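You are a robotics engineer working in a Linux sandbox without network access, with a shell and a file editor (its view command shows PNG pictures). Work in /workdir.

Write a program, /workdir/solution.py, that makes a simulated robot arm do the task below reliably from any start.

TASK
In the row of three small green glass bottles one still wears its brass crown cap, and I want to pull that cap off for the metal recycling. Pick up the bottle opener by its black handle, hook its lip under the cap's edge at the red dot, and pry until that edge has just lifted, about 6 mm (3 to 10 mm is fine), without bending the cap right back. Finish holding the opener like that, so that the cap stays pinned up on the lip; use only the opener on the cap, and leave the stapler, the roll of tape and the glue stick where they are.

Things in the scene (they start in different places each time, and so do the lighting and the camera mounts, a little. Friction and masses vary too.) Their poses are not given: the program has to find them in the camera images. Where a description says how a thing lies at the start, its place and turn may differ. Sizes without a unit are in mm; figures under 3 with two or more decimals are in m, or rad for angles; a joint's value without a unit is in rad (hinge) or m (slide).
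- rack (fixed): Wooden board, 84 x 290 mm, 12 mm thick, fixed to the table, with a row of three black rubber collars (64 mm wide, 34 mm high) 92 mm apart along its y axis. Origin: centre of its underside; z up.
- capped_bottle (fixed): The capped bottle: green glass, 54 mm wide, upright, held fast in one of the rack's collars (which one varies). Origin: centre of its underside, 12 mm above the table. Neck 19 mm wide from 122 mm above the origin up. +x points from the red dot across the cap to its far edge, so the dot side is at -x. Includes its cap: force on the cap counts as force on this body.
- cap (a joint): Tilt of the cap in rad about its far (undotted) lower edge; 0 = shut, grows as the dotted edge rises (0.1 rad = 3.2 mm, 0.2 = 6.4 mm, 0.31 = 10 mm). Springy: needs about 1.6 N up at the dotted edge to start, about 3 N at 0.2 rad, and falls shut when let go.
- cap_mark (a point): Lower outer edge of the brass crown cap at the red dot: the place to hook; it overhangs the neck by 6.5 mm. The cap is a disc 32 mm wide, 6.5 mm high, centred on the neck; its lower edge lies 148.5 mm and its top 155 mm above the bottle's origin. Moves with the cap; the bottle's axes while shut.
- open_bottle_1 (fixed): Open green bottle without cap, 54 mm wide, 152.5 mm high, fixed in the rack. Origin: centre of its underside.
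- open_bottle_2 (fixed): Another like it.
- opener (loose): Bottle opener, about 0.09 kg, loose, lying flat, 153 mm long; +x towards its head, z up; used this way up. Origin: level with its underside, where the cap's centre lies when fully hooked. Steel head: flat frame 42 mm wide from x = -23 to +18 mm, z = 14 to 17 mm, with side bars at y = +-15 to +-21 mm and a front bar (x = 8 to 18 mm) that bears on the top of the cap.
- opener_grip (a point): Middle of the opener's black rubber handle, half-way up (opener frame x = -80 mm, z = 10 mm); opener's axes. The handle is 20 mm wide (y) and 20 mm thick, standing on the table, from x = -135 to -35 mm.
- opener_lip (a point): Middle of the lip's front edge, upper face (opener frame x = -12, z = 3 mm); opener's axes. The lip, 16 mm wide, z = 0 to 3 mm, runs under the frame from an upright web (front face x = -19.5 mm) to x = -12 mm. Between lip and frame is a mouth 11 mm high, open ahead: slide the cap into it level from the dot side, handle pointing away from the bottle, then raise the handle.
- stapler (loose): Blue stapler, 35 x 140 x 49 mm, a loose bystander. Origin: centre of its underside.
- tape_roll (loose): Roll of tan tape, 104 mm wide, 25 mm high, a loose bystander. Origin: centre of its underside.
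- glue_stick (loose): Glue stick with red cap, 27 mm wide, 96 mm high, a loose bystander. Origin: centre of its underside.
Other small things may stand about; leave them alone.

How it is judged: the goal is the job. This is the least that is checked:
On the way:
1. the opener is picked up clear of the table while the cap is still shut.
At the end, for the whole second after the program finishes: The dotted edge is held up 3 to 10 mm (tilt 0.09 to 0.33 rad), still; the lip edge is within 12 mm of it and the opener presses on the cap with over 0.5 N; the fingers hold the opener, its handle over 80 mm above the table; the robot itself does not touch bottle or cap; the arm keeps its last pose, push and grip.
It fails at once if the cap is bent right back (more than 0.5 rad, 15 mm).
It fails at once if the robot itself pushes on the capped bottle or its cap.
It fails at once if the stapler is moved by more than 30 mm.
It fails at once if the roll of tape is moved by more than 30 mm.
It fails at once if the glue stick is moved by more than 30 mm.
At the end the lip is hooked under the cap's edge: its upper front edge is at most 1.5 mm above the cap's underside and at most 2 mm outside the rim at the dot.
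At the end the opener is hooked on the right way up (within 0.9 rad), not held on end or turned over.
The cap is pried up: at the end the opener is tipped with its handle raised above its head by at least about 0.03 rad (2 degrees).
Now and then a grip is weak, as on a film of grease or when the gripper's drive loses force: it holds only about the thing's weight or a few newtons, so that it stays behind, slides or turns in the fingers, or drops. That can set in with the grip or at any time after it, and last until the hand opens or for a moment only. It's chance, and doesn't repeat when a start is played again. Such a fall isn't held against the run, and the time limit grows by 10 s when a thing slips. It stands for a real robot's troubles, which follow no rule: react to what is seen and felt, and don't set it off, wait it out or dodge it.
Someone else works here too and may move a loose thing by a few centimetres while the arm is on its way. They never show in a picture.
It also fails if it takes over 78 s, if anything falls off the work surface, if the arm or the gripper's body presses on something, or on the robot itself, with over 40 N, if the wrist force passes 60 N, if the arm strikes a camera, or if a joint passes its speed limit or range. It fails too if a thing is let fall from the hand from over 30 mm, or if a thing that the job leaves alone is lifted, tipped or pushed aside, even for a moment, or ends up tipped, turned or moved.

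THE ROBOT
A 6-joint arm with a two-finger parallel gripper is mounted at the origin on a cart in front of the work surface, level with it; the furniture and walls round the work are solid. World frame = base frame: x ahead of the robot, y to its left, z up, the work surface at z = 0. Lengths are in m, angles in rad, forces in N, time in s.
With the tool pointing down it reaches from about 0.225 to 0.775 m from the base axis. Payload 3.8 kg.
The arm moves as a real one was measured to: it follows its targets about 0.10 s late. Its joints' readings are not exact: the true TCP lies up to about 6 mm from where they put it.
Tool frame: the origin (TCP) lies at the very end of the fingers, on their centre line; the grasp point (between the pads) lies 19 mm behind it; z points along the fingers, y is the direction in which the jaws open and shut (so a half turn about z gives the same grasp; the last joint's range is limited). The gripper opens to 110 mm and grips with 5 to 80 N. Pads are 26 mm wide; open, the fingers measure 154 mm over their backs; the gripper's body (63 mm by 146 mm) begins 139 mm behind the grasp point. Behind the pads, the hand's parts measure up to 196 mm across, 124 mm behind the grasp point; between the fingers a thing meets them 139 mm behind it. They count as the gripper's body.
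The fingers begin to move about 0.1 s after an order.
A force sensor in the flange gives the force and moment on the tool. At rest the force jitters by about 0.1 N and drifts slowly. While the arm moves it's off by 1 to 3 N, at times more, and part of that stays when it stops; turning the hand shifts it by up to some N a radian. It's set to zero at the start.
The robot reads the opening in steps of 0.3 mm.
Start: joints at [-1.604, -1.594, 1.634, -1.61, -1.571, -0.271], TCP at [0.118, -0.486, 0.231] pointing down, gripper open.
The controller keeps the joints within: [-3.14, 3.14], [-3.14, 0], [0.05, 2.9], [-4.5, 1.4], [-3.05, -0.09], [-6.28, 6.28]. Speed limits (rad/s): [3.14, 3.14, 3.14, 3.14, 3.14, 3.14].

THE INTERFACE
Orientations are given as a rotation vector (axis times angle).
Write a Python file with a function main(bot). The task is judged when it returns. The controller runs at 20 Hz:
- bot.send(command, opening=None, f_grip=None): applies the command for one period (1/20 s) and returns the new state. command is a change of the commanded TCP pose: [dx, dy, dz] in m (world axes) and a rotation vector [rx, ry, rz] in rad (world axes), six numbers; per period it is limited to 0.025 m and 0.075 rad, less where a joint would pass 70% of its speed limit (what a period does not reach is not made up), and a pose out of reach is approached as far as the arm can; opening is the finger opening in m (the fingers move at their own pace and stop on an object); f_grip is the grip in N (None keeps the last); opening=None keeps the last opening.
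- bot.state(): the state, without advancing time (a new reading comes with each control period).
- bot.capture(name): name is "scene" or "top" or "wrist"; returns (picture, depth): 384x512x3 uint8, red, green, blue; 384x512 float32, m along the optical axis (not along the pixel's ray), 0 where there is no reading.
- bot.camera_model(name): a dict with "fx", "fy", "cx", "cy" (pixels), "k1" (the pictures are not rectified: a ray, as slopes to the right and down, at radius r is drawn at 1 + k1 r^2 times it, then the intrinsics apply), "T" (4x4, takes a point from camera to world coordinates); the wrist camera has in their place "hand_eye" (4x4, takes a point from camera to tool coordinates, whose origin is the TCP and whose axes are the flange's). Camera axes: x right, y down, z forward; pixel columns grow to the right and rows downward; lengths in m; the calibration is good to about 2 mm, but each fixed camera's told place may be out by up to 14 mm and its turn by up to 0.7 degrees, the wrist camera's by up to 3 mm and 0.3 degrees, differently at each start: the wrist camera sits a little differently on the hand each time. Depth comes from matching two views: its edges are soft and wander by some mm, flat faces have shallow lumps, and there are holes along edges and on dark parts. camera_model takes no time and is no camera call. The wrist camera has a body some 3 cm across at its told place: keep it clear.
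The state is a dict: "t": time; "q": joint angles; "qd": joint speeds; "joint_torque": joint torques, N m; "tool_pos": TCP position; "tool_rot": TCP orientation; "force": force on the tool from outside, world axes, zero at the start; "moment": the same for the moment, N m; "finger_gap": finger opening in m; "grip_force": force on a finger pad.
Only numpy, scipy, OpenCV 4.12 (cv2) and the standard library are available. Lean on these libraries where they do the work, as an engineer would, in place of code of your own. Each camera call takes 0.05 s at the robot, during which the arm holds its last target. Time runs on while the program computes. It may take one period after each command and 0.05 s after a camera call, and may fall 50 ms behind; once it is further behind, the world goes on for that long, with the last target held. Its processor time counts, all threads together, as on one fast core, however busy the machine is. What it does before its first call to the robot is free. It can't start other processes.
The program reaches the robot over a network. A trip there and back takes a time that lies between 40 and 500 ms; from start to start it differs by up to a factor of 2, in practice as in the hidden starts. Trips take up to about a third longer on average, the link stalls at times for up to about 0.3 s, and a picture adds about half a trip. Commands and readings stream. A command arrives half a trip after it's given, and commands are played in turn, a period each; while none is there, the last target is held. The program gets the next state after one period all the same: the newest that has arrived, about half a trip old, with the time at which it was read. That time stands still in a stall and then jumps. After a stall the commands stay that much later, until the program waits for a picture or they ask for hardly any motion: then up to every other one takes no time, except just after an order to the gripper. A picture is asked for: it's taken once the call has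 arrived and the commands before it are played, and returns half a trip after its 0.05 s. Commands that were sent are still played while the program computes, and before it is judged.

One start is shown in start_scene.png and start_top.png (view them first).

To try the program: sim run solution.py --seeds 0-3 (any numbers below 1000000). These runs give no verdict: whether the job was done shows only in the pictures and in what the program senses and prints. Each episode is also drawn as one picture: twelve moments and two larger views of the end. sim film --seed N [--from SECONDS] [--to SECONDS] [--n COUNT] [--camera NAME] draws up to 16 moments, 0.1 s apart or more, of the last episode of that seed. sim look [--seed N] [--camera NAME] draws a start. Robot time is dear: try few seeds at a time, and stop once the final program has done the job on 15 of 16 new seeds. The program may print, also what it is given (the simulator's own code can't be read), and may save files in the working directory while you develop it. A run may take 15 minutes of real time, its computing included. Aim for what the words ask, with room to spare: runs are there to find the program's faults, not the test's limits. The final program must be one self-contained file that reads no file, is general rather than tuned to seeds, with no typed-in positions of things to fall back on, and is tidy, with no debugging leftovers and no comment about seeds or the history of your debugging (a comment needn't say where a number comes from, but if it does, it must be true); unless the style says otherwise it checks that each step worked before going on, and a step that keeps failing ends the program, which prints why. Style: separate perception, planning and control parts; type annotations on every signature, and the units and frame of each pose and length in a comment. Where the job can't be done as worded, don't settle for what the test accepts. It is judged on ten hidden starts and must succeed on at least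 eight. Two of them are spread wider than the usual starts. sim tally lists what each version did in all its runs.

View /workdir/start_scene.png

View /workdir/start_top.png

```bash
cd /workdir; ls -la; sim --help; sim run --help; sim film --help; sim look --help; nproc; python3 -V
```

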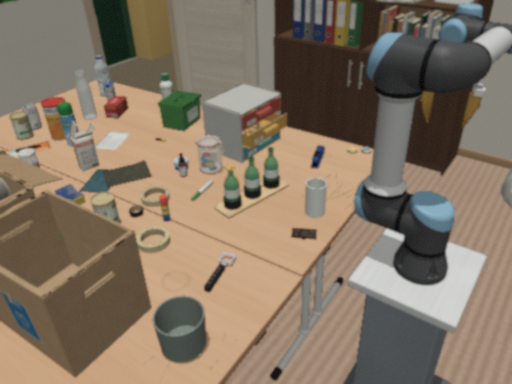

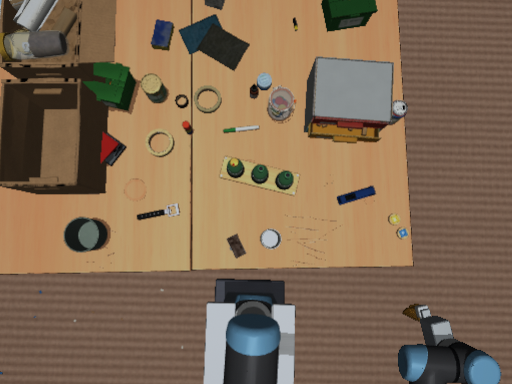

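```text
total 492
drwxr-xr-x  3 agent agent   4096 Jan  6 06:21 .
drwxr-xr-x 23 root  root    4096 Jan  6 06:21 ..
drwxr-xr-x  2 agent agent   4096 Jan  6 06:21 pics
-rw-r--r--  1 agent agent 265823 Jan  1  1970 start_scene.png
-rw-r--r--  1 agent agent 224492 Jan  1  1970 start_top.png
usage: sim [-h] {run,look,film,tally} ...

positional arguments:
  {run,look,film,tally}

options:
  -h, --help            show this help message and exit
usage: sim run [-h] [--seeds SEEDS] [--film] program

positional arguments:
  program

options:
  -h, --help     show this help message and exit
  --seeds SEEDS
  --film
usage: sim film [-h] [--seed SEED] [--from START] [--to STOP] [--n N]
                [--camera CAMERA]

options:
  -h, --help       show this help message and exit
  --seed SEED
  --from START
  --to STOP
  --n N
  --camera CAMERA
usage: sim look [-h] [--seed SEED] [--camera CAMERA]

options:
  -h, --help       show this help message and exit
  --seed SEED
  --camera CAMERA
4
Python 3.13.15
```

```bash
cd /workdir; mkdir -p dev data; cat > dev/grab.py <<'E'
import numpy as np, pickle, time, os
def main(bot):
    d={}
    s=bot.state(); print(s)
    for n in ("top","scene","wrist"):
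        d[n]=bot.capture(n); d[n+"_m"]=bot.camera_model(n); print(n,d[n+"_m"], bot.state()['t'])
    d['s']=bot.state()
    pickle.dump(d,open("/workdir/data/g_%d.pkl"%int(time.time()*1000),"wb"))
E
time sim run dev/grab.py --seeds 0-3; ls -la data pics; sim tally
```

```text
seed 0: ran (2.27 s)
  peaks (forces smoothed over 0.04 s; joint_speed as a share of its limit): {'wrist_N': 0.03, 'joint_speed': 0.0}
  printed:
    {'t': 0.0, 'q': array([-1.604304, -1.594296,  1.633812, -1.610304, -1.5708  , -0.271308]), 'qd': array([ 1.26975669e-03, -8.48214658e-04, -2.93808405e-03, -1.06681854e-03,
           -2.87396584e-03, -1.22381793e-05]), 'joint_torque': array([ 4.78811712e-02, -2.35917358e+01, -2.45302967e+01, -2.85713325e+00,
           -7.55936766e-03,  2.32989462e-02]), 'tool_pos': array([ 0.11778575, -0.48592345,  0.23109558]), 'tool_rot': array([-1.94224470e+00, -2.46925907e+00, -7.13244102e-06]), 'force': array([0., 0., 0.]), 'moment': array([-2.74281192e-05, -3.85922400e-04,  2.33448473e-04]), 'grip_force': 0.0, 'finger_gap': 0.1105}
    top {'fx': 411.0354086512337, 'fy': 411.0354086512337, 'cx': 253.21019048747675, 'cy': 188.9884532266665, 'k1': 0.00495564472730212, 'T': array([[-3.03152692e-03, -9.93671954e-01,  1.12280266e-01,
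             4.08351694e-01],
           [-9.99994749e-01,  2.88371685e-03, -1.47882129e-03,
             3.22909002e-02],
           [ 1.14567874e-03, -1.12284159e-01, -9.93675478e-01,
             1.49548417e+00],
           [ 0.00000000e+00,  0.00000000e+00,  0.00000000e+00,
             1.00000000e+00]])} 0.25
    scene {'fx': 453.5575492041459, 'fy': 453.5575492041459, 'cx': 264.2104134080723, 'cy': 181.4021457471037, 'k1': -0.0073689025415007445, 'T': array([[-0.82816325, -0.28558797,  0.48227082, -0.20847859],
           [-0.56005088,  0.45558582, -0.69194261,  1.04032803],
           [-0.02210526, -0.84313764, -0.53724323,  0.91740964],
           [ 0.        ,  0.        ,  0.        ,  1.        ]])} 0.55
    wrist {'fx': 264.6864774410973, 'fy': 264.6864774410973, 'cx': 256.55471201115466, 'cy': 194.01406554488403, 'k1': -0.005580389561217691, 'hand_eye': array([[ 9.17019631e-04,  9.74464599e-01,  2.24539314e-01,
            -7.43667547e-02],
           [-9.99999336e-01,  1.05039887e-03, -4.74560523e-04,
             1.05604832e-02],
           [-6.98298273e-04, -2.24538730e-01,  9.74464915e-01,
            -2.19957120e-01],
           [ 0.00000000e+00,  0.00000000e+00,  0.00000000e+00,
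             1.00000000e+00]])} 0.8833
seed 1: ran (2.35 s)
  peaks (forces smoothed over 0.04 s; joint_speed as a share of its limit): {'wrist_N': 0.03, 'joint_speed': 0.0}
  printed:
    {'t': 0.0, 'q': array([-1.604304, -1.594296,  1.6338  , -1.610304, -1.5708  , -0.271296]), 'qd': array([-6.34868331e-04,  4.94413146e-04, -2.53186036e-03, -3.51558379e-05,
            2.42601107e-03,  2.39096120e-03]), 'joint_torque': array([  0.06051864, -23.66815451, -24.50145361,  -2.84847875,
             0.05683837,   0.05425729]), 'tool_pos': array([ 0.1177856 , -0.48592773,  0.23110148]), 'tool_rot': array([-1.94226390e+00, -2.46925300e+00,  8.06523021e-06]), 'force': array([0., 0., 0.]), 'moment': array([0.00447306, 0.00298187, 0.0016855 ]), 'grip_force': 0.0, 'finger_gap': 0.1105}
    top {'fx': 411.0354086512337, 'fy': 411.0354086512337, 'cx': 253.21019048747675, 'cy': 188.9884532266665, 'k1': 0.00495564472730212, 'T': array([[-1.89561215e-02, -9.95785626e-01,  8.97310002e-02,
             3.98233713e-01],
           [-9.99819894e-01,  1.89621154e-02, -7.85741431e-04,
             2.46201803e-02],
           [-9.19059561e-04, -8.97297337e-02, -9.95965727e-01,
             1.48464846e+00],
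           [ 0.00000000e+00,  0.00000000e+00,  0.00000000e+00,
             1.00000000e+00]])} 0.25
    scene {'fx': 453.5575492041459, 'fy': 453.5575492041459, 'cx': 264.2104134080723, 'cy': 181.4021457471037, 'k1': -0.0073689025415007445, 'T': array([[-0.80458903, -0.31252945,  0.50493745, -0.18884657],
           [-0.59378446,  0.43417856, -0.67742822,  1.06104965],
           [-0.00751674, -0.84487533, -0.53491044,  0.9124171 ],
           [ 0.        ,  0.        ,  0.        ,  1.        ]])} 0.575
    wrist {'fx': 264.6864774410973, 'fy': 264.6864774410973, 'cx': 256.55471201115466, 'cy': 194.01406554488403, 'k1': -0.005580389561217691, 'hand_eye': array([[ 9.17019631e-04,  9.74464599e-01,  2.24539314e-01,
            -7.43672140e-02],
           [-9.99999336e-01,  1.05039887e-03, -4.74560523e-04,
             1.05645426e-02],
           [-6.98298273e-04, -2.24538730e-01,  9.74464915e-01,
            -2.19955302e-01],
           [ 0.00000000e+00,  0.00000000e+00,  0.00000000e+00,
             1.00000000e+00]])} 0.9333
seed 2: ran (2.37 s)
  peaks (forces smoothed over 0.04 s; joint_speed as a share of its limit): {'wrist_N': 0.03, 'joint_speed': 0.0}
  printed:
    {'t': 0.0, 'q': array([-1.604292, -1.594296,  1.6338  , -1.610304, -1.5708  , -0.271296]), 'qd': array([-0.00097833, -0.0012252 ,  0.00157155,  0.00107321,  0.00109145,
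           -0.00203745]), 'joint_torque': array([ 4.80905241e-02, -2.37195240e+01, -2.45325741e+01, -2.85829501e+00,
           -2.27144967e-03, -4.19902360e-02]), 'tool_pos': array([ 0.11779143, -0.48592632,  0.23110148]), 'tool_rot': array([-1.94224909e+00, -2.46926465e+00,  8.06523764e-06]), 'force': array([0., 0., 0.]), 'moment': array([-6.86665469e-05,  6.49837901e-04,  4.90038506e-04]), 'grip_force': 0.0, 'finger_gap': 0.1105}
    top {'fx': 411.0354086512337, 'fy': 411.0354086512337, 'cx': 253.21019048747675, 'cy': 188.9884532266665, 'k1': 0.00495564472730212, 'T': array([[-0.03054329, -0.99310561,  0.11317403,  0.39151877],
           [-0.99949964,  0.03127713,  0.00471384,  0.01326977],
           [-0.0082211 , -0.11297342, -0.993564  ,  1.52245543],
           [ 0.        ,  0.        ,  0.        ,  1.        ]])} 0.2417
    scene {'fx': 453.5575492041459, 'fy': 453.5575492041459, 'cx': 264.2104134080723, 'cy': 181.4021457471037, 'k1': -0.0073689025415007445, 'T': array([[-0.80925538, -0.31597867,  0.49524056, -0.21570713],
           [-0.58745407,  0.43794029, -0.68051894,  1.0464739 ],
           [-0.00185633, -0.84164469, -0.54002849,  0.91807007],
           [ 0.        ,  0.        ,  0.        ,  1.        ]])} 0.5917
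    wrist {'fx': 264.6864774410973, 'fy': 264.6864774410973, 'cx': 256.55471201115466, 'cy': 194.01406554488403, 'k1': -0.005580389561217691, 'hand_eye': array([[ 9.17019631e-04,  9.74464599e-01,  2.24539314e-01,
            -7.43676571e-02],
           [-9.99999336e-01,  1.05039887e-03, -4.74560523e-04,
             1.05698618e-02],
           [-6.98298273e-04, -2.24538730e-01,  9.74464915e-01,
            -2.19952916e-01],
           [ 0.00000000e+00,  0.00000000e+00,  0.00000000e+00,
             1.00000000e+00]])} 0.9667
seed 3: ran (2.11 s)
  peaks (forces smoothed over 0.04 s; joint_speed as a share of its limit): {'wrist_N': 0.03, 'joint_speed': 0.0}
  printed:
    {'t': 0.0, 'q': array([-1.604292, -1.594296,  1.6338  , -1.610304, -1.570788, -0.271296]), 'qd': array([-0.00143191,  0.00138503,  0.00012151,  0.00162147, -0.00112153,
           -0.00139065]), 'joint_torque': array([-6.84968255e-04, -2.38058299e+01, -2.45457030e+01, -2.79291451e+00,
            2.52286070e-02, -8.36888082e-03]), 'tool_pos': array([ 0.11779553, -0.48592645,  0.23110148]), 'tool_rot': array([1.94224408e+00, 2.46925829e+00, 3.08554687e-06]), 'force': array([0., 0., 0.]), 'moment': array([-0.00352139,  0.00055155,  0.00268445]), 'grip_force': 0.0, 'finger_gap': 0.1105}
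    top {'fx': 411.0354086512337, 'fy': 411.0354086512337, 'cx': 253.21019048747675, 'cy': 188.9884532266665, 'k1': 0.00495564472730212, 'T': array([[-1.21511894e-02, -9.95246610e-01,  9.66257407e-02,
             4.05838206e-01],
           [-9.99925705e-01,  1.20010020e-02, -2.13535279e-03,
             1.33416836e-02],
           [ 9.65596915e-04, -9.66445090e-02, -9.95318495e-01,
             1.51568466e+00],
           [ 0.00000000e+00,  0.00000000e+00,  0.00000000e+00,
             1.00000000e+00]])} 0.1917
    scene {'fx': 453.5575492041459, 'fy': 453.5575492041459, 'cx': 264.2104134080723, 'cy': 181.4021457471037, 'k1': -0.0073689025415007445, 'T': array([[-0.79940087, -0.33093984,  0.50143501, -0.20355107],
           [-0.60047583,  0.41277155, -0.6848711 ,  1.05995677],
           [ 0.01967302, -0.84858616, -0.52869131,  0.92291319],
           [ 0.        ,  0.        ,  0.        ,  1.        ]])} 0.475
    wrist {'fx': 264.6864774410973, 'fy': 264.6864774410973, 'cx': 256.55471201115466, 'cy': 194.01406554488403, 'k1': -0.005580389561217691, 'hand_eye': array([[ 9.17019631e-04,  9.74464599e-01,  2.24539314e-01,
            -7.43681566e-02],
           [-9.99999336e-01,  1.05039887e-03, -4.74560523e-04,
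             1.05632023e-02],
           [-6.98298273e-04, -2.24538730e-01,  9.74464915e-01,
            -2.19956071e-01],
           [ 0.00000000e+00,  0.00000000e+00,  0.00000000e+00,
             1.00000000e+00]])} 0.7333
4 run
data:
total 16152
drwxr-xr-x 2 agent agent    4096 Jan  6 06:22 .
drwxr-xr-x 5 agent agent    4096 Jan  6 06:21 ..
-rw-r--r-- 1 agent agent 4130565 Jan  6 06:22 g_1799216529557.pkl
-rw-r--r-- 1 agent agent 4130565 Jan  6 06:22 g_1799216529592.pkl
-rw-r--r-- 1 agent agent 4130565 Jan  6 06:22 g_1799216529628.pkl
-rw-r--r-- 1 agent agent 4130565 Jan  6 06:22 g_1799216530113.pkl

pics:
total 8
drwxr-xr-x 2 agent agent 4096 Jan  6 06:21 .
drwxr-xr-x 5 agent agent 4096 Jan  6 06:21 ..
version 1, dev/grab.py: 4 runs, on seeds 0-3; peak wrist force 0 N, highest fall 0 mm, largest shift of a thing to be left alone 0 mm
The program as it stands hasn't run.

real	0m21.011s
user	0m0.071s
sys	0m0.024s
```

```bash
cd /workdir; for s in 4 5 6 7 8 9; do sim look --seed $s --camera top; done; sim look --seed 4 --camera wrist; ls pics .; cat > dev/v.py <<'E'
import pickle,glob,cv2,numpy as np
fs=sorted(glob.glob('data/g_*'))
rows=[];
for f in fs:
    d=pickle.load(open(f,'rb'))
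    r=[]
    for n in('top',):
        im,de=d[n]; r.append(im[...,::-1]); 
        r.append(cv2.applyColorMap(np.clip((de-1.25)/0.35*255,0,255).astype('u1'),cv2.COLORMAP_TURBO))
    r.append(d['scene'][0][...,::-1])
    r.append(d['wrist'][0][...,::-1])
    rows.append(np.hstack(r))
cv2.imwrite('v.png',np.vstack(rows))
E
python3 dev/v.py
```

View /workdir/v.png

```text
picture: /workdir/pics/look_1.png
picture: /workdir/pics/look_2.png
picture: /workdir/pics/look_3.png
picture: /workdir/pics/look_4.png
picture: /workdir/pics/look_5.png
picture: /workdir/pics/look_6.png
picture: /workdir/pics/look_7.png
.:
data
dev
pics
start_scene.png
start_top.png

pics:
look_1.png
look_2.png
look_3.png
look_4.png
look_5.png
look_6.png
look_7.png
```

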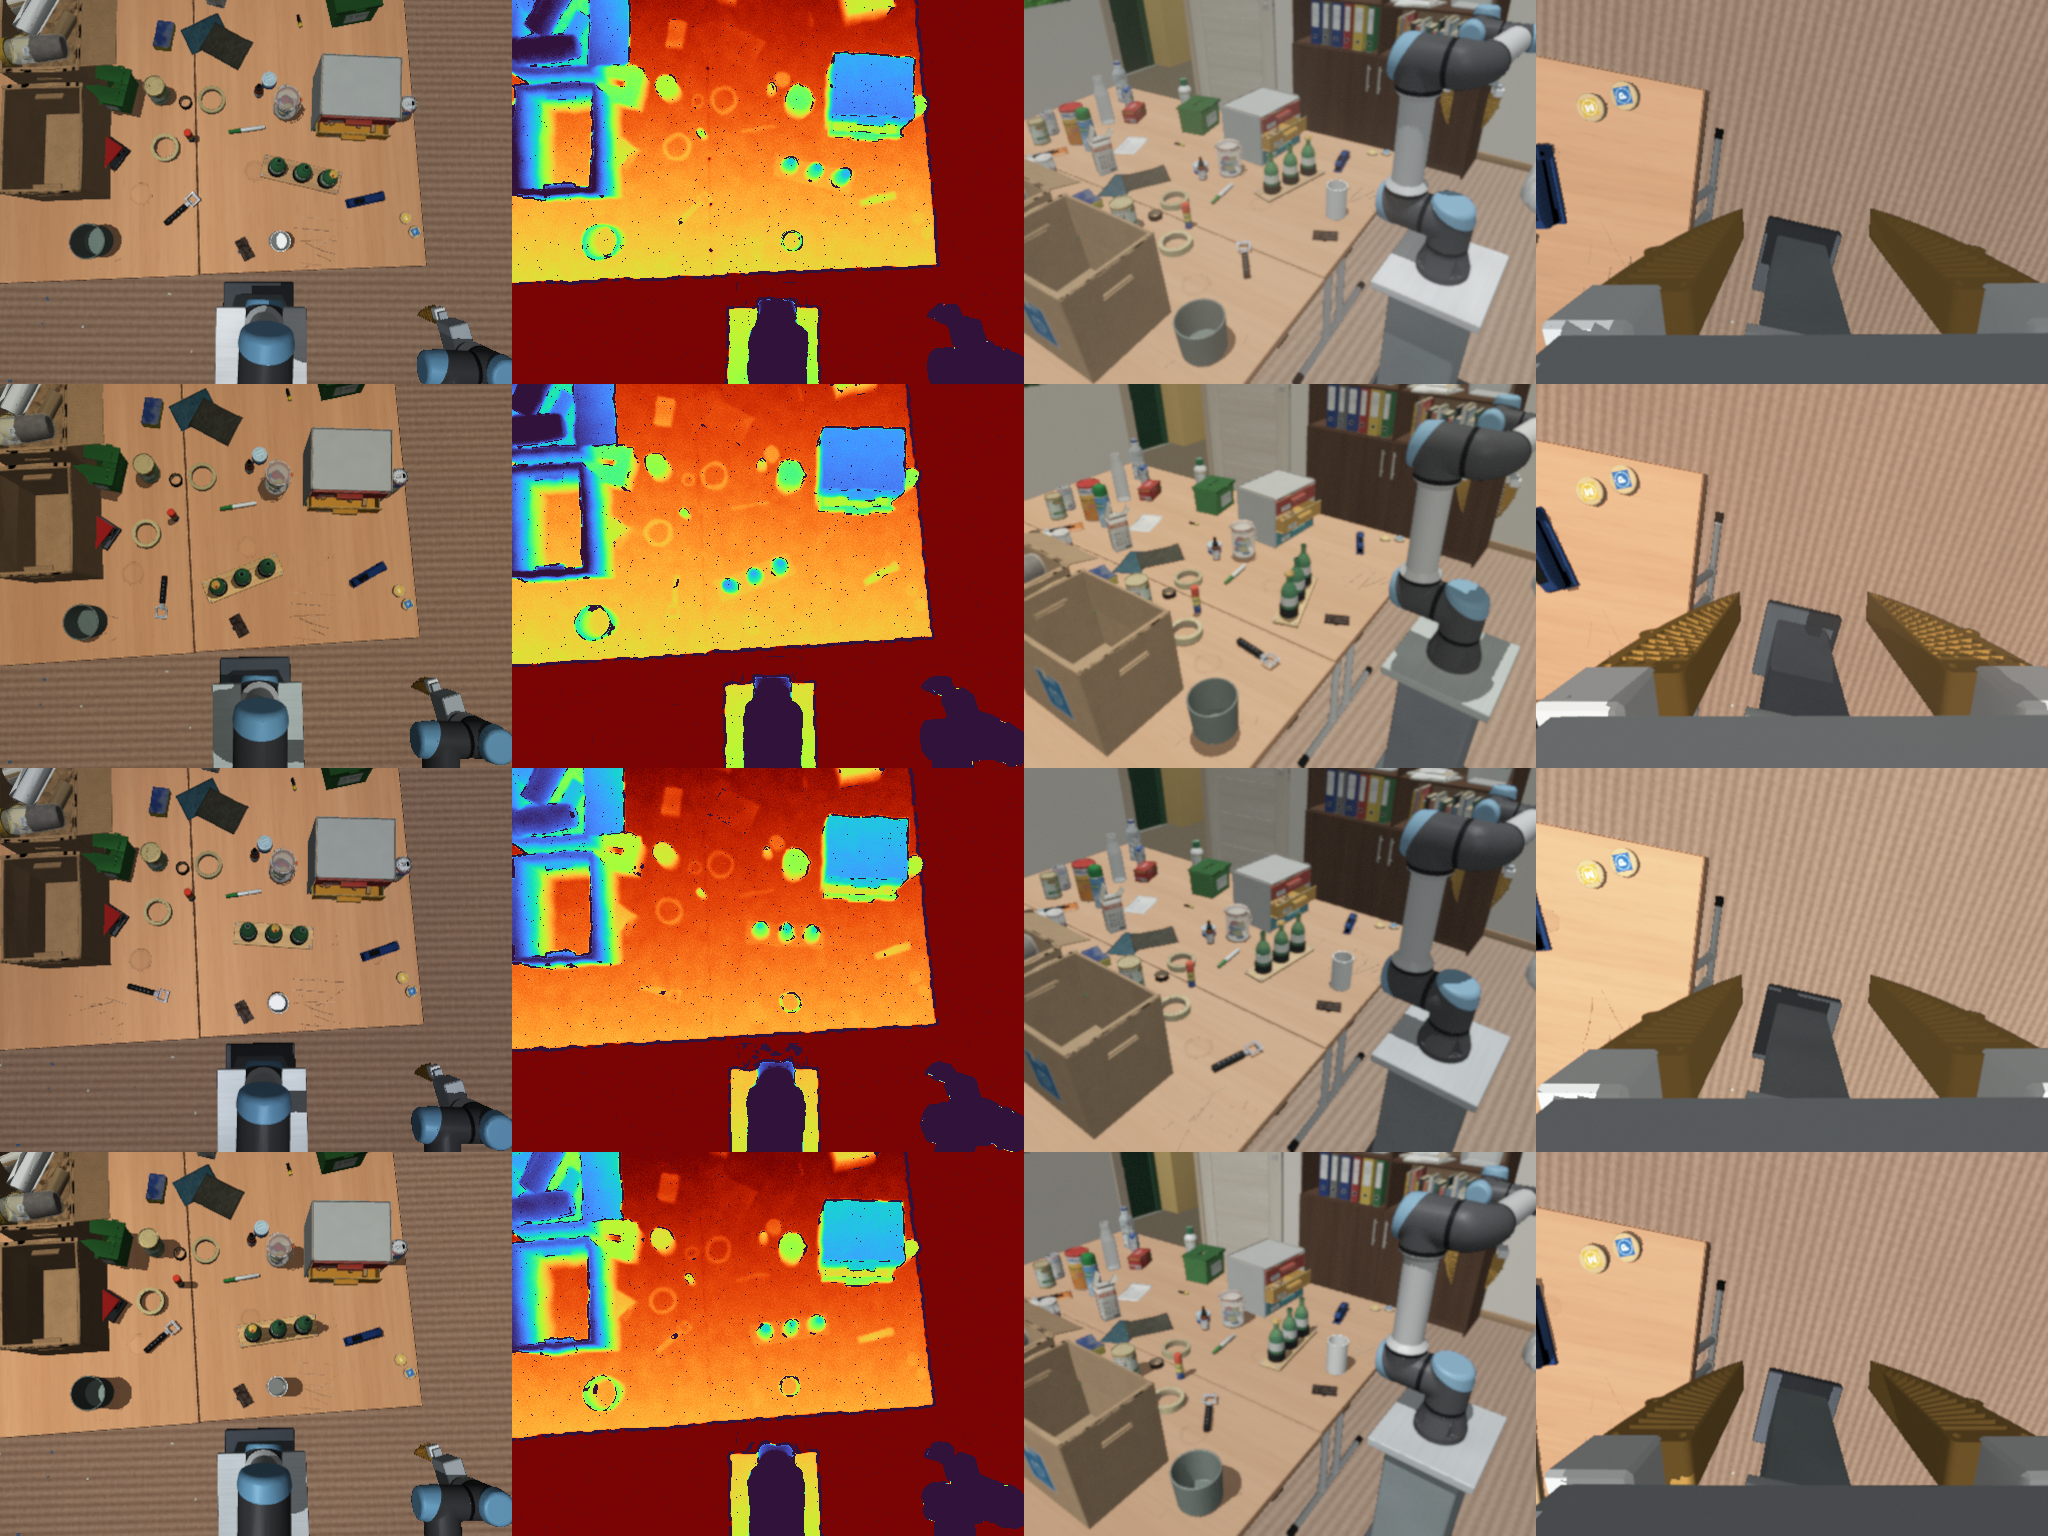

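```bash
cd /workdir; cat > dev/v.py <<'E'
import cv2,numpy as np
ims=[cv2.imread(f'pics/look_{i}.png') for i in range(1,7)]
print(ims[0].shape)
h,w=ims[0].shape[:2]; s=w/512
ims=[cv2.resize(i[int(110*s):int(280*s),int(90*s):int(400*s)],(930,510),interpolation=cv2.INTER_CUBIC) for i in ims]
cv2.imwrite('v.png',np.vstack([np.hstack(ims[i:i+2]) for i in (0,2,4)]))
E
python3 dev/v.py
```

View /workdir/v.png

```text
(384, 512, 3)
```

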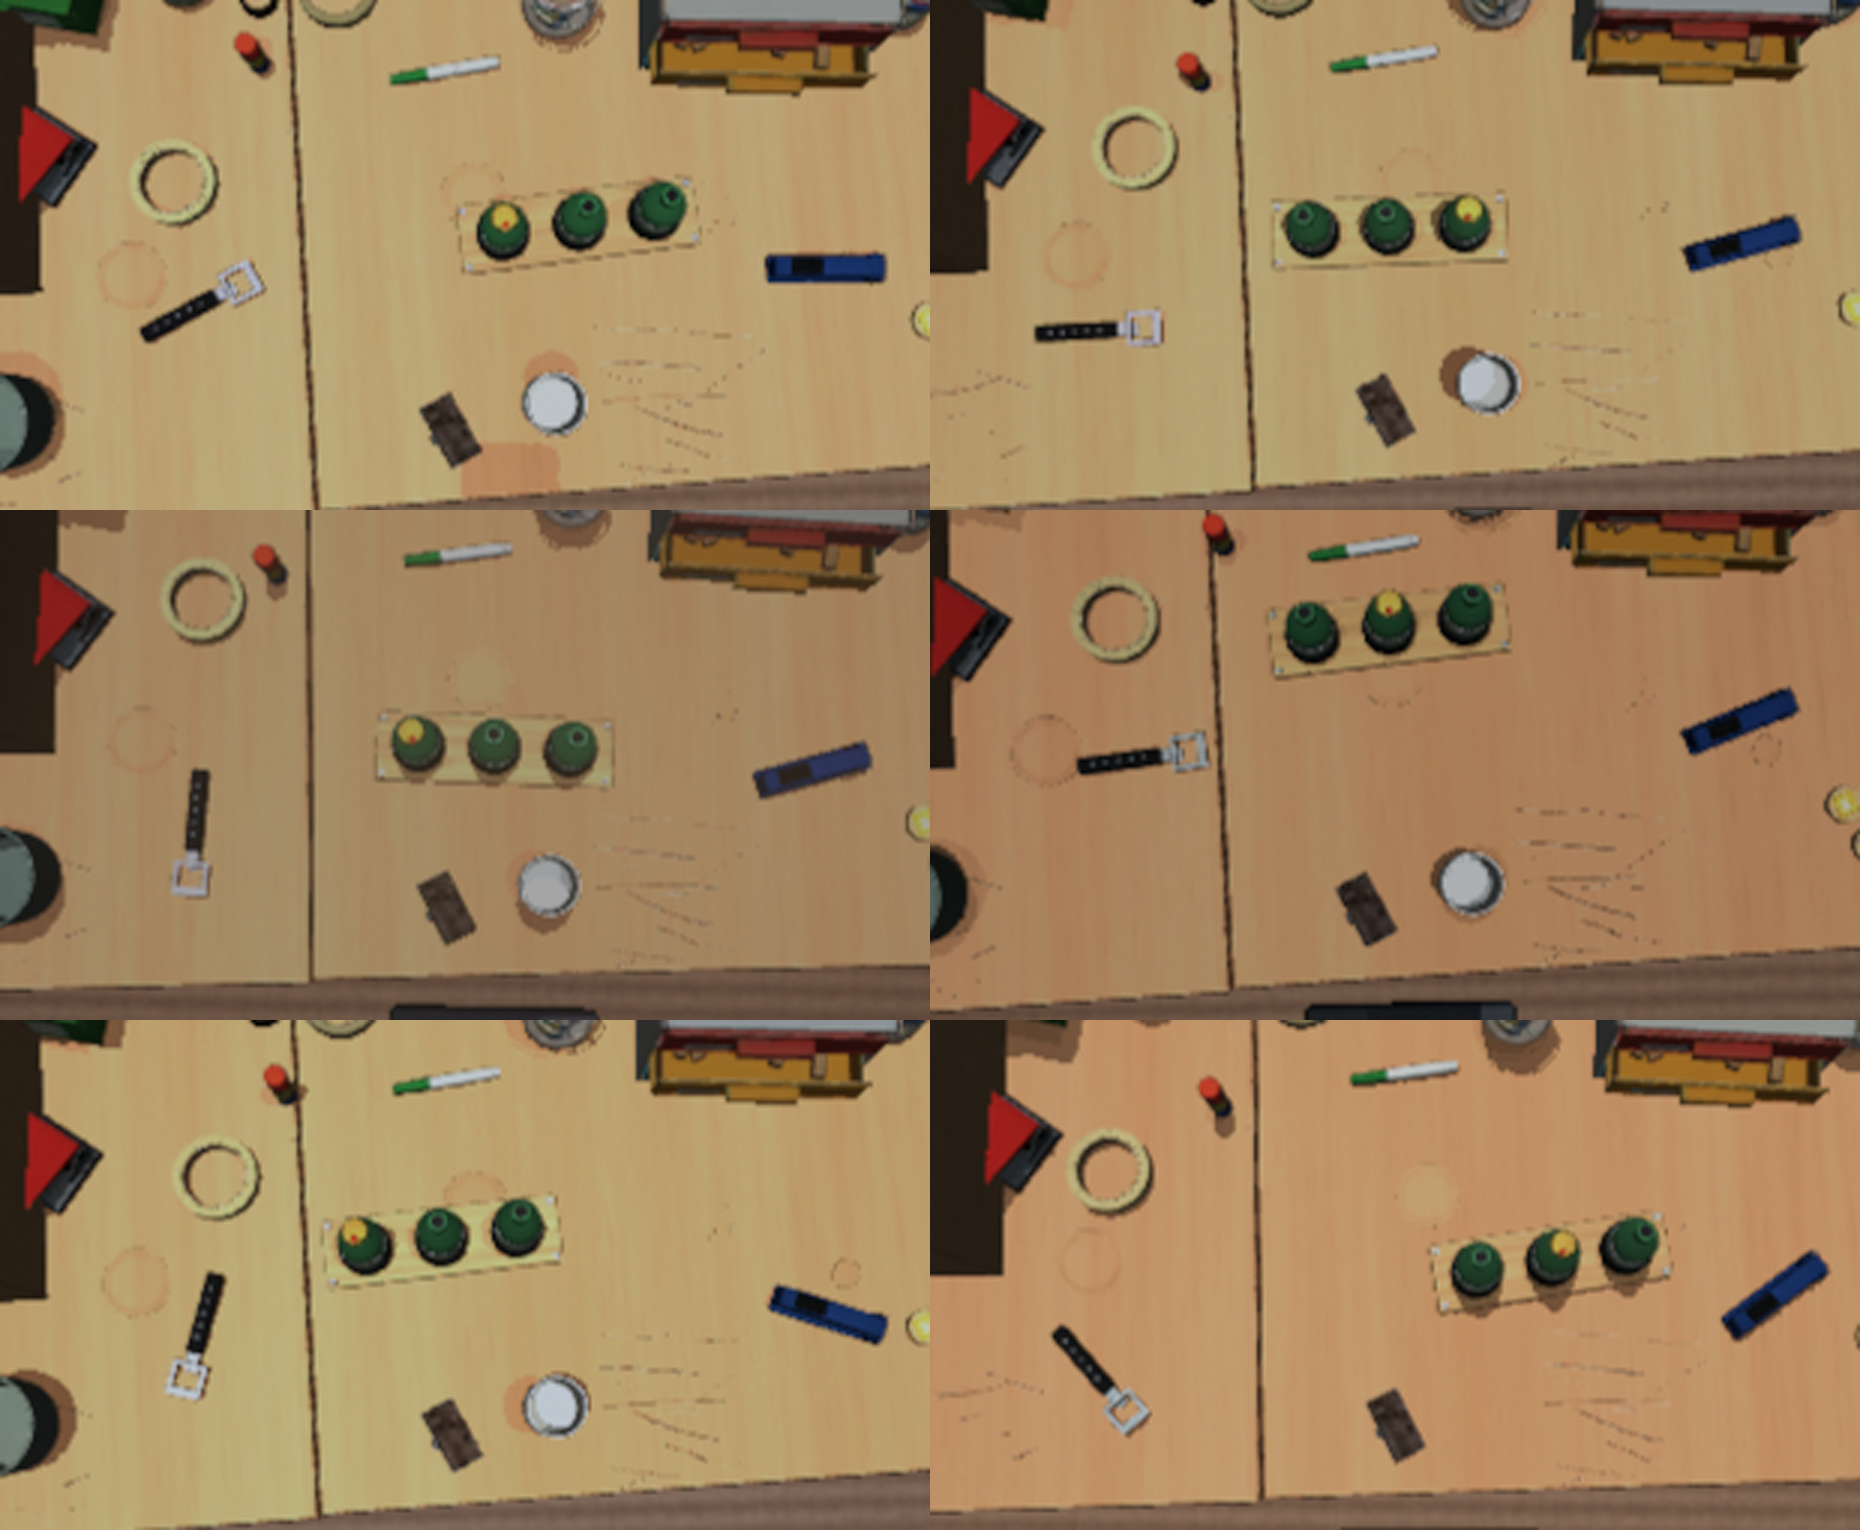

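```bash
cd /workdir; cat > dev/lib0.py <<'E'
import numpy as np, cv2, pickle, time
from scipy.spatial.transform import Rotation as Rot
class View:
    def __init__(s, rgb, depth, m, T):
        s.rgb, s.depth, s.m, s.T = rgb, depth, m, T
    def project(s, P):
        p=(P-s.T[:3,3])@s.T[:3,:3]; xy=p[...,:2]/p[...,2:]
        xy=xy*(1+s.m['k1']*(xy**2).sum(-1,keepdims=True))
        return xy*[s.m['fx'],s.m['fy']]+[s.m['cx'],s.m['cy']]
    def rays(s,uv):
        d=(np.asarray(uv,float)-[s.m['cx'],s.m['cy']])/[s.m['fx'],s.m['fy']]
        xy=d/(1+s.m['k1']*(d**2).sum(-1,keepdims=True))
        return np.concatenate([xy,np.ones_like(xy[...,:1])],-1)@s.T[:3,:3].T
    def cloud(s):
        v,u=np.mgrid[:384,:512]
        P=s.T[:3,3]+s.rays(np.stack([u,v],-1))*s.depth[...,None]
        P[s.depth==0]=np.nan
        return P
    def on_plane(s,uv,z):
        r=s.rays(uv); return s.T[:3,3]+r*((z-s.T[2,3])/r[...,2:])
def rough(v):
    P=v.cloud(); im=v.rgb.astype(float)
    R,G,B=im[...,0],im[...,1],im[...,2]
    rad=np.hypot(P[...,0],P[...,1])
    m=(P[...,2]>0.11)&(P[...,2]<0.2)&(R>1.7*B)&(G>1.5*B)&(R>100)&(P[...,0]>0.3)&(P[...,0]<0.65)&(abs(P[...,1])<0.26)
    n,l,st,c=cv2.connectedComponentsWithStats(m.astype('u1'))
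    k=1+st[1:,4].argmax(); cap=v.on_plane(c[k],0.167)
    dark=(im.max(-1)<55).astype('u1'); dark=cv2.morphologyEx(dark,cv2.MORPH_CLOSE,np.ones((3,3)))
    n,l,st,c=cv2.connectedComponentsWithStats(dark); best=None
    for k in range(1,n):
        if not 60<st[k,4]<400: continue
        yy,xx=np.nonzero(l==k); p=v.on_plane(np.stack([xx,yy],-1),0.02)[:,:2]
        mu=p.mean(0); w,e=np.linalg.eigh(np.cov(p.T)); w=np.sqrt(12*w)
        if not (0.2<np.hypot(*mu)<0.75 and mu[0]>0.2): continue
        sc=abs(w[0]-0.02)*3+abs(w[1]-0.1)
        if best is None or sc<best[0]: best=(sc,mu,e[:,1])
    _,mu,a=best
    def sat(p):
        u=v.project(np.r_[p,0.017]).round().astype(int); w=im[u[1]-5:u[1]+6,u[0]-5:u[0]+6]; return (w[...,2]/(w[...,0]+1)).mean()
    if sat(mu+a*0.08)<sat(mu-a*0.08): a=-a
    return cap,mu,np.arctan2(a[1],a[0])
def down(yaw):
    c,s=np.cos(yaw),np.sin(yaw)
    return Rot.from_matrix(np.array([[-c,-s,0],[-s,c,0],[0,0,-1]]))
class Arm:
    def __init__(s,bot):
        s.bot=bot; s.st=bot.state(); s.p=s.st['tool_pos'].copy(); s.R=Rot.from_rotvec(s.st['tool_rot']); s.log=[]; s.shots=[]
    def step(s,p,R,**k):
        s.st=s.bot.send(np.r_[p-s.p,(R*s.R.inv()).as_rotvec()],**k); s.p,s.R=p.copy(),R
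        s.log.append(dict(s.st,cp=s.p,cr=s.R.as_rotvec()))
    def move(s,p,R,v=0.3,w=1.0,**k):
        p=np.array(p,float);p0,R0=s.p,s.R; rv=(R*R0.inv()).as_rotvec()
        n=int(max(np.linalg.norm(p-p0)/v,np.linalg.norm(rv)/w,0.2)*1.57*20)
        for i in range(1,n+1):
            a=.5-.5*np.cos(np.pi*i/n); s.step(p0+a*(p-p0),Rot.from_rotvec(a*rv)*R0,**k)
    def wait(s,t,**k):
        for i in range(int(t*20)): s.step(s.p,s.R,**k)
    def shot(s,tag,name='wrist'):
        s.wait(0.35); rgb,d=s.bot.capture(name); s.st=s.bot.state(); m=s.bot.camera_model(name)
        H=np.eye(4); H[:3,:3]=Rot.from_rotvec(s.st['tool_rot']).as_matrix(); H[:3,3]=s.st['tool_pos']
        T=H@m['hand_eye'] if name=='wrist' else m['T']
        s.shots.append(dict(tag=tag,rgb=rgb,depth=d,m=m,T=T,H=H,st=s.st))
        print(tag,round(s.st['t'],2),'err',((s.st['tool_pos']-s.p)*1e3).round(2),'F',s.st['force'].round(2),s.st['moment'].round(3),s.st['finger_gap'],s.st['grip_force'])
        return View(rgb,d,m,T)
E
cat > dev/v.py <<'E'
import sys,glob; sys.path.insert(0,'dev')
from lib0 import *
for f in sorted(glob.glob('data/g_*')):
    d=pickle.load(open(f,'rb')); v=View(*d['top'],d['top_m'],d['top_m']['T']); print(rough(v))
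    P=v.cloud(); print(np.nanmedian(P[190:230,200:260,2]),np.nanstd(P[190:230,210:260,2]),np.nanmedian(P[240:260,120:180,2]))
E
python3 dev/v.py
cat dev/lib0.py - > dev/e1.py <<'E'
def main(bot):
    a=Arm(bot); v=a.shot('top','top'); cap,g,yaw=rough(v); print(cap,g,yaw)
    a.move([0.33,-0.3,0.3],down(-0.7),v=0.4)
    for z in (0.26,0.2):
        a.move([cap[0]-0.1,cap[1],z],down(0)); a.shot('cap%g'%z)
    a.move([cap[0]-0.1,cap[1],0.26],down(0))
    a.move([*g,0.24],down(yaw)); a.shot('op.24')
    a.move([*g,0.12],down(yaw),opening=0.06); a.shot('op.12')
    a.move([*g,0.04],down(yaw)); a.shot('op.04')
    pickle.dump((a.shots,a.log),open('/workdir/data/e1_%d.pkl'%int(cap[1]*1e4),'wb'))
E
sim run dev/e1.py --seeds 0-1
```

```text
(array([ 0.6093005 , -0.23155632,  0.167     ]), array([0.48395228, 0.30967111]), np.float64(-0.8373577392430513))
0.0073441738582329386 0.0037565541453994412 0.008254540383079156
(array([0.48294861, 0.14719806, 0.167     ]), array([0.47846854, 0.34627384]), np.float64(3.048052523134739))
0.001561951855743815 0.04564805776888587 -0.0007665088277778453
(array([ 0.63439256, -0.06245921,  0.167     ]), array([0.43956152, 0.4208061 ]), np.float64(-1.844669833638016))
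0.002448723503348349 0.00371827083125763 -0.0008666384127891114
(array([0.59066436, 0.02050891, 0.167     ]), array([0.56890657, 0.38105742]), np.float64(-0.8717541394128503))
0.012203308815194491 0.004458989479402542 0.011378684067673284
seed 0: ran (11.98 s)
  peaks (forces smoothed over 0.04 s; joint_speed as a share of its limit): {'wrist_N': 2.95, 'joint_speed': 0.34}
  printed:
    top 0.6 err [-0.   -0.    0.01] F [-0.01 -0.17  0.09] [ 0.001 -0.006 -0.003] 0.1105 0.0
    [ 0.60807008 -0.2317133   0.167     ] [0.48417143 0.30953823] -0.8408070857862623
    cap0.26 3.45 err [0.01 0.   0.01] F [-10.81  -5.7   -0.39] [-0.189  0.354 -0.075] 0.1105 0.0
    cap0.2 4.42 err [ 0.   -0.01  0.  ] F [-10.83  -5.31   0.13] [-0.176  0.355 -0.081] 0.1105 0.0
    op.24 8.23 err [-0.   -0.    0.01] F [-4.5  -0.31  0.  ] [ 0.006  0.131 -0.011] 0.1105 0.0
    op.12 9.45 err [ 0.   -0.    0.01] F [-4.9  -0.16  0.12] [ 0.013  0.142 -0.017] 0.060125 0.0
    op.04 10.6 err [-0.01 -0.01 -0.  ] F [-4.6  -0.27  0.39] [ 0.01   0.146 -0.014] 0.060125 0.0
seed 1: ran (15.44 s)
  peaks (forces smoothed over 0.04 s; joint_speed as a share of its limit): {'wrist_N': 2.95, 'joint_speed': 0.28}
  printed:
    top 0.6 err [0.01 0.   0.01] F [-0.   -0.13  0.11] [ 0.    -0.001 -0.002] 0.1105 0.0
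    [0.48296115 0.1471419  0.167     ] [0.47846854 0.34627384] 3.048052523134739
    cap0.26 4.79 err [0.01 0.   0.  ] F [ 1.78  7.95 -0.14] [ 0.062 -0.039 -0.139] 0.1105 0.0
    cap0.2 5.82 err [0. 0. 0.] F [2.08 8.06 0.25] [ 0.057 -0.025 -0.137] 0.1105 0.0
    op.24 11.59 err [-0.    0.    0.01] F [-10.2    2.83  -0.03] [ 0.041  0.024 -0.013] 0.1105 0.0
    op.12 12.92 err [-0.   -0.   -0.01] F [-10.52   3.67   0.93] [ 0.038  0.019 -0.013] 0.060125 0.0
    op.04 14.03 err [-0.    0.   -0.01] F [-9.75  3.38 -0.09] [ 0.04   0.033 -0.011] 0.060125 0.0
seed 0 drawn, picture: /workdir/pics/film_6_0.png
seed 1 drawn, picture: /workdir/pics/film_6_1.png
2 run
```

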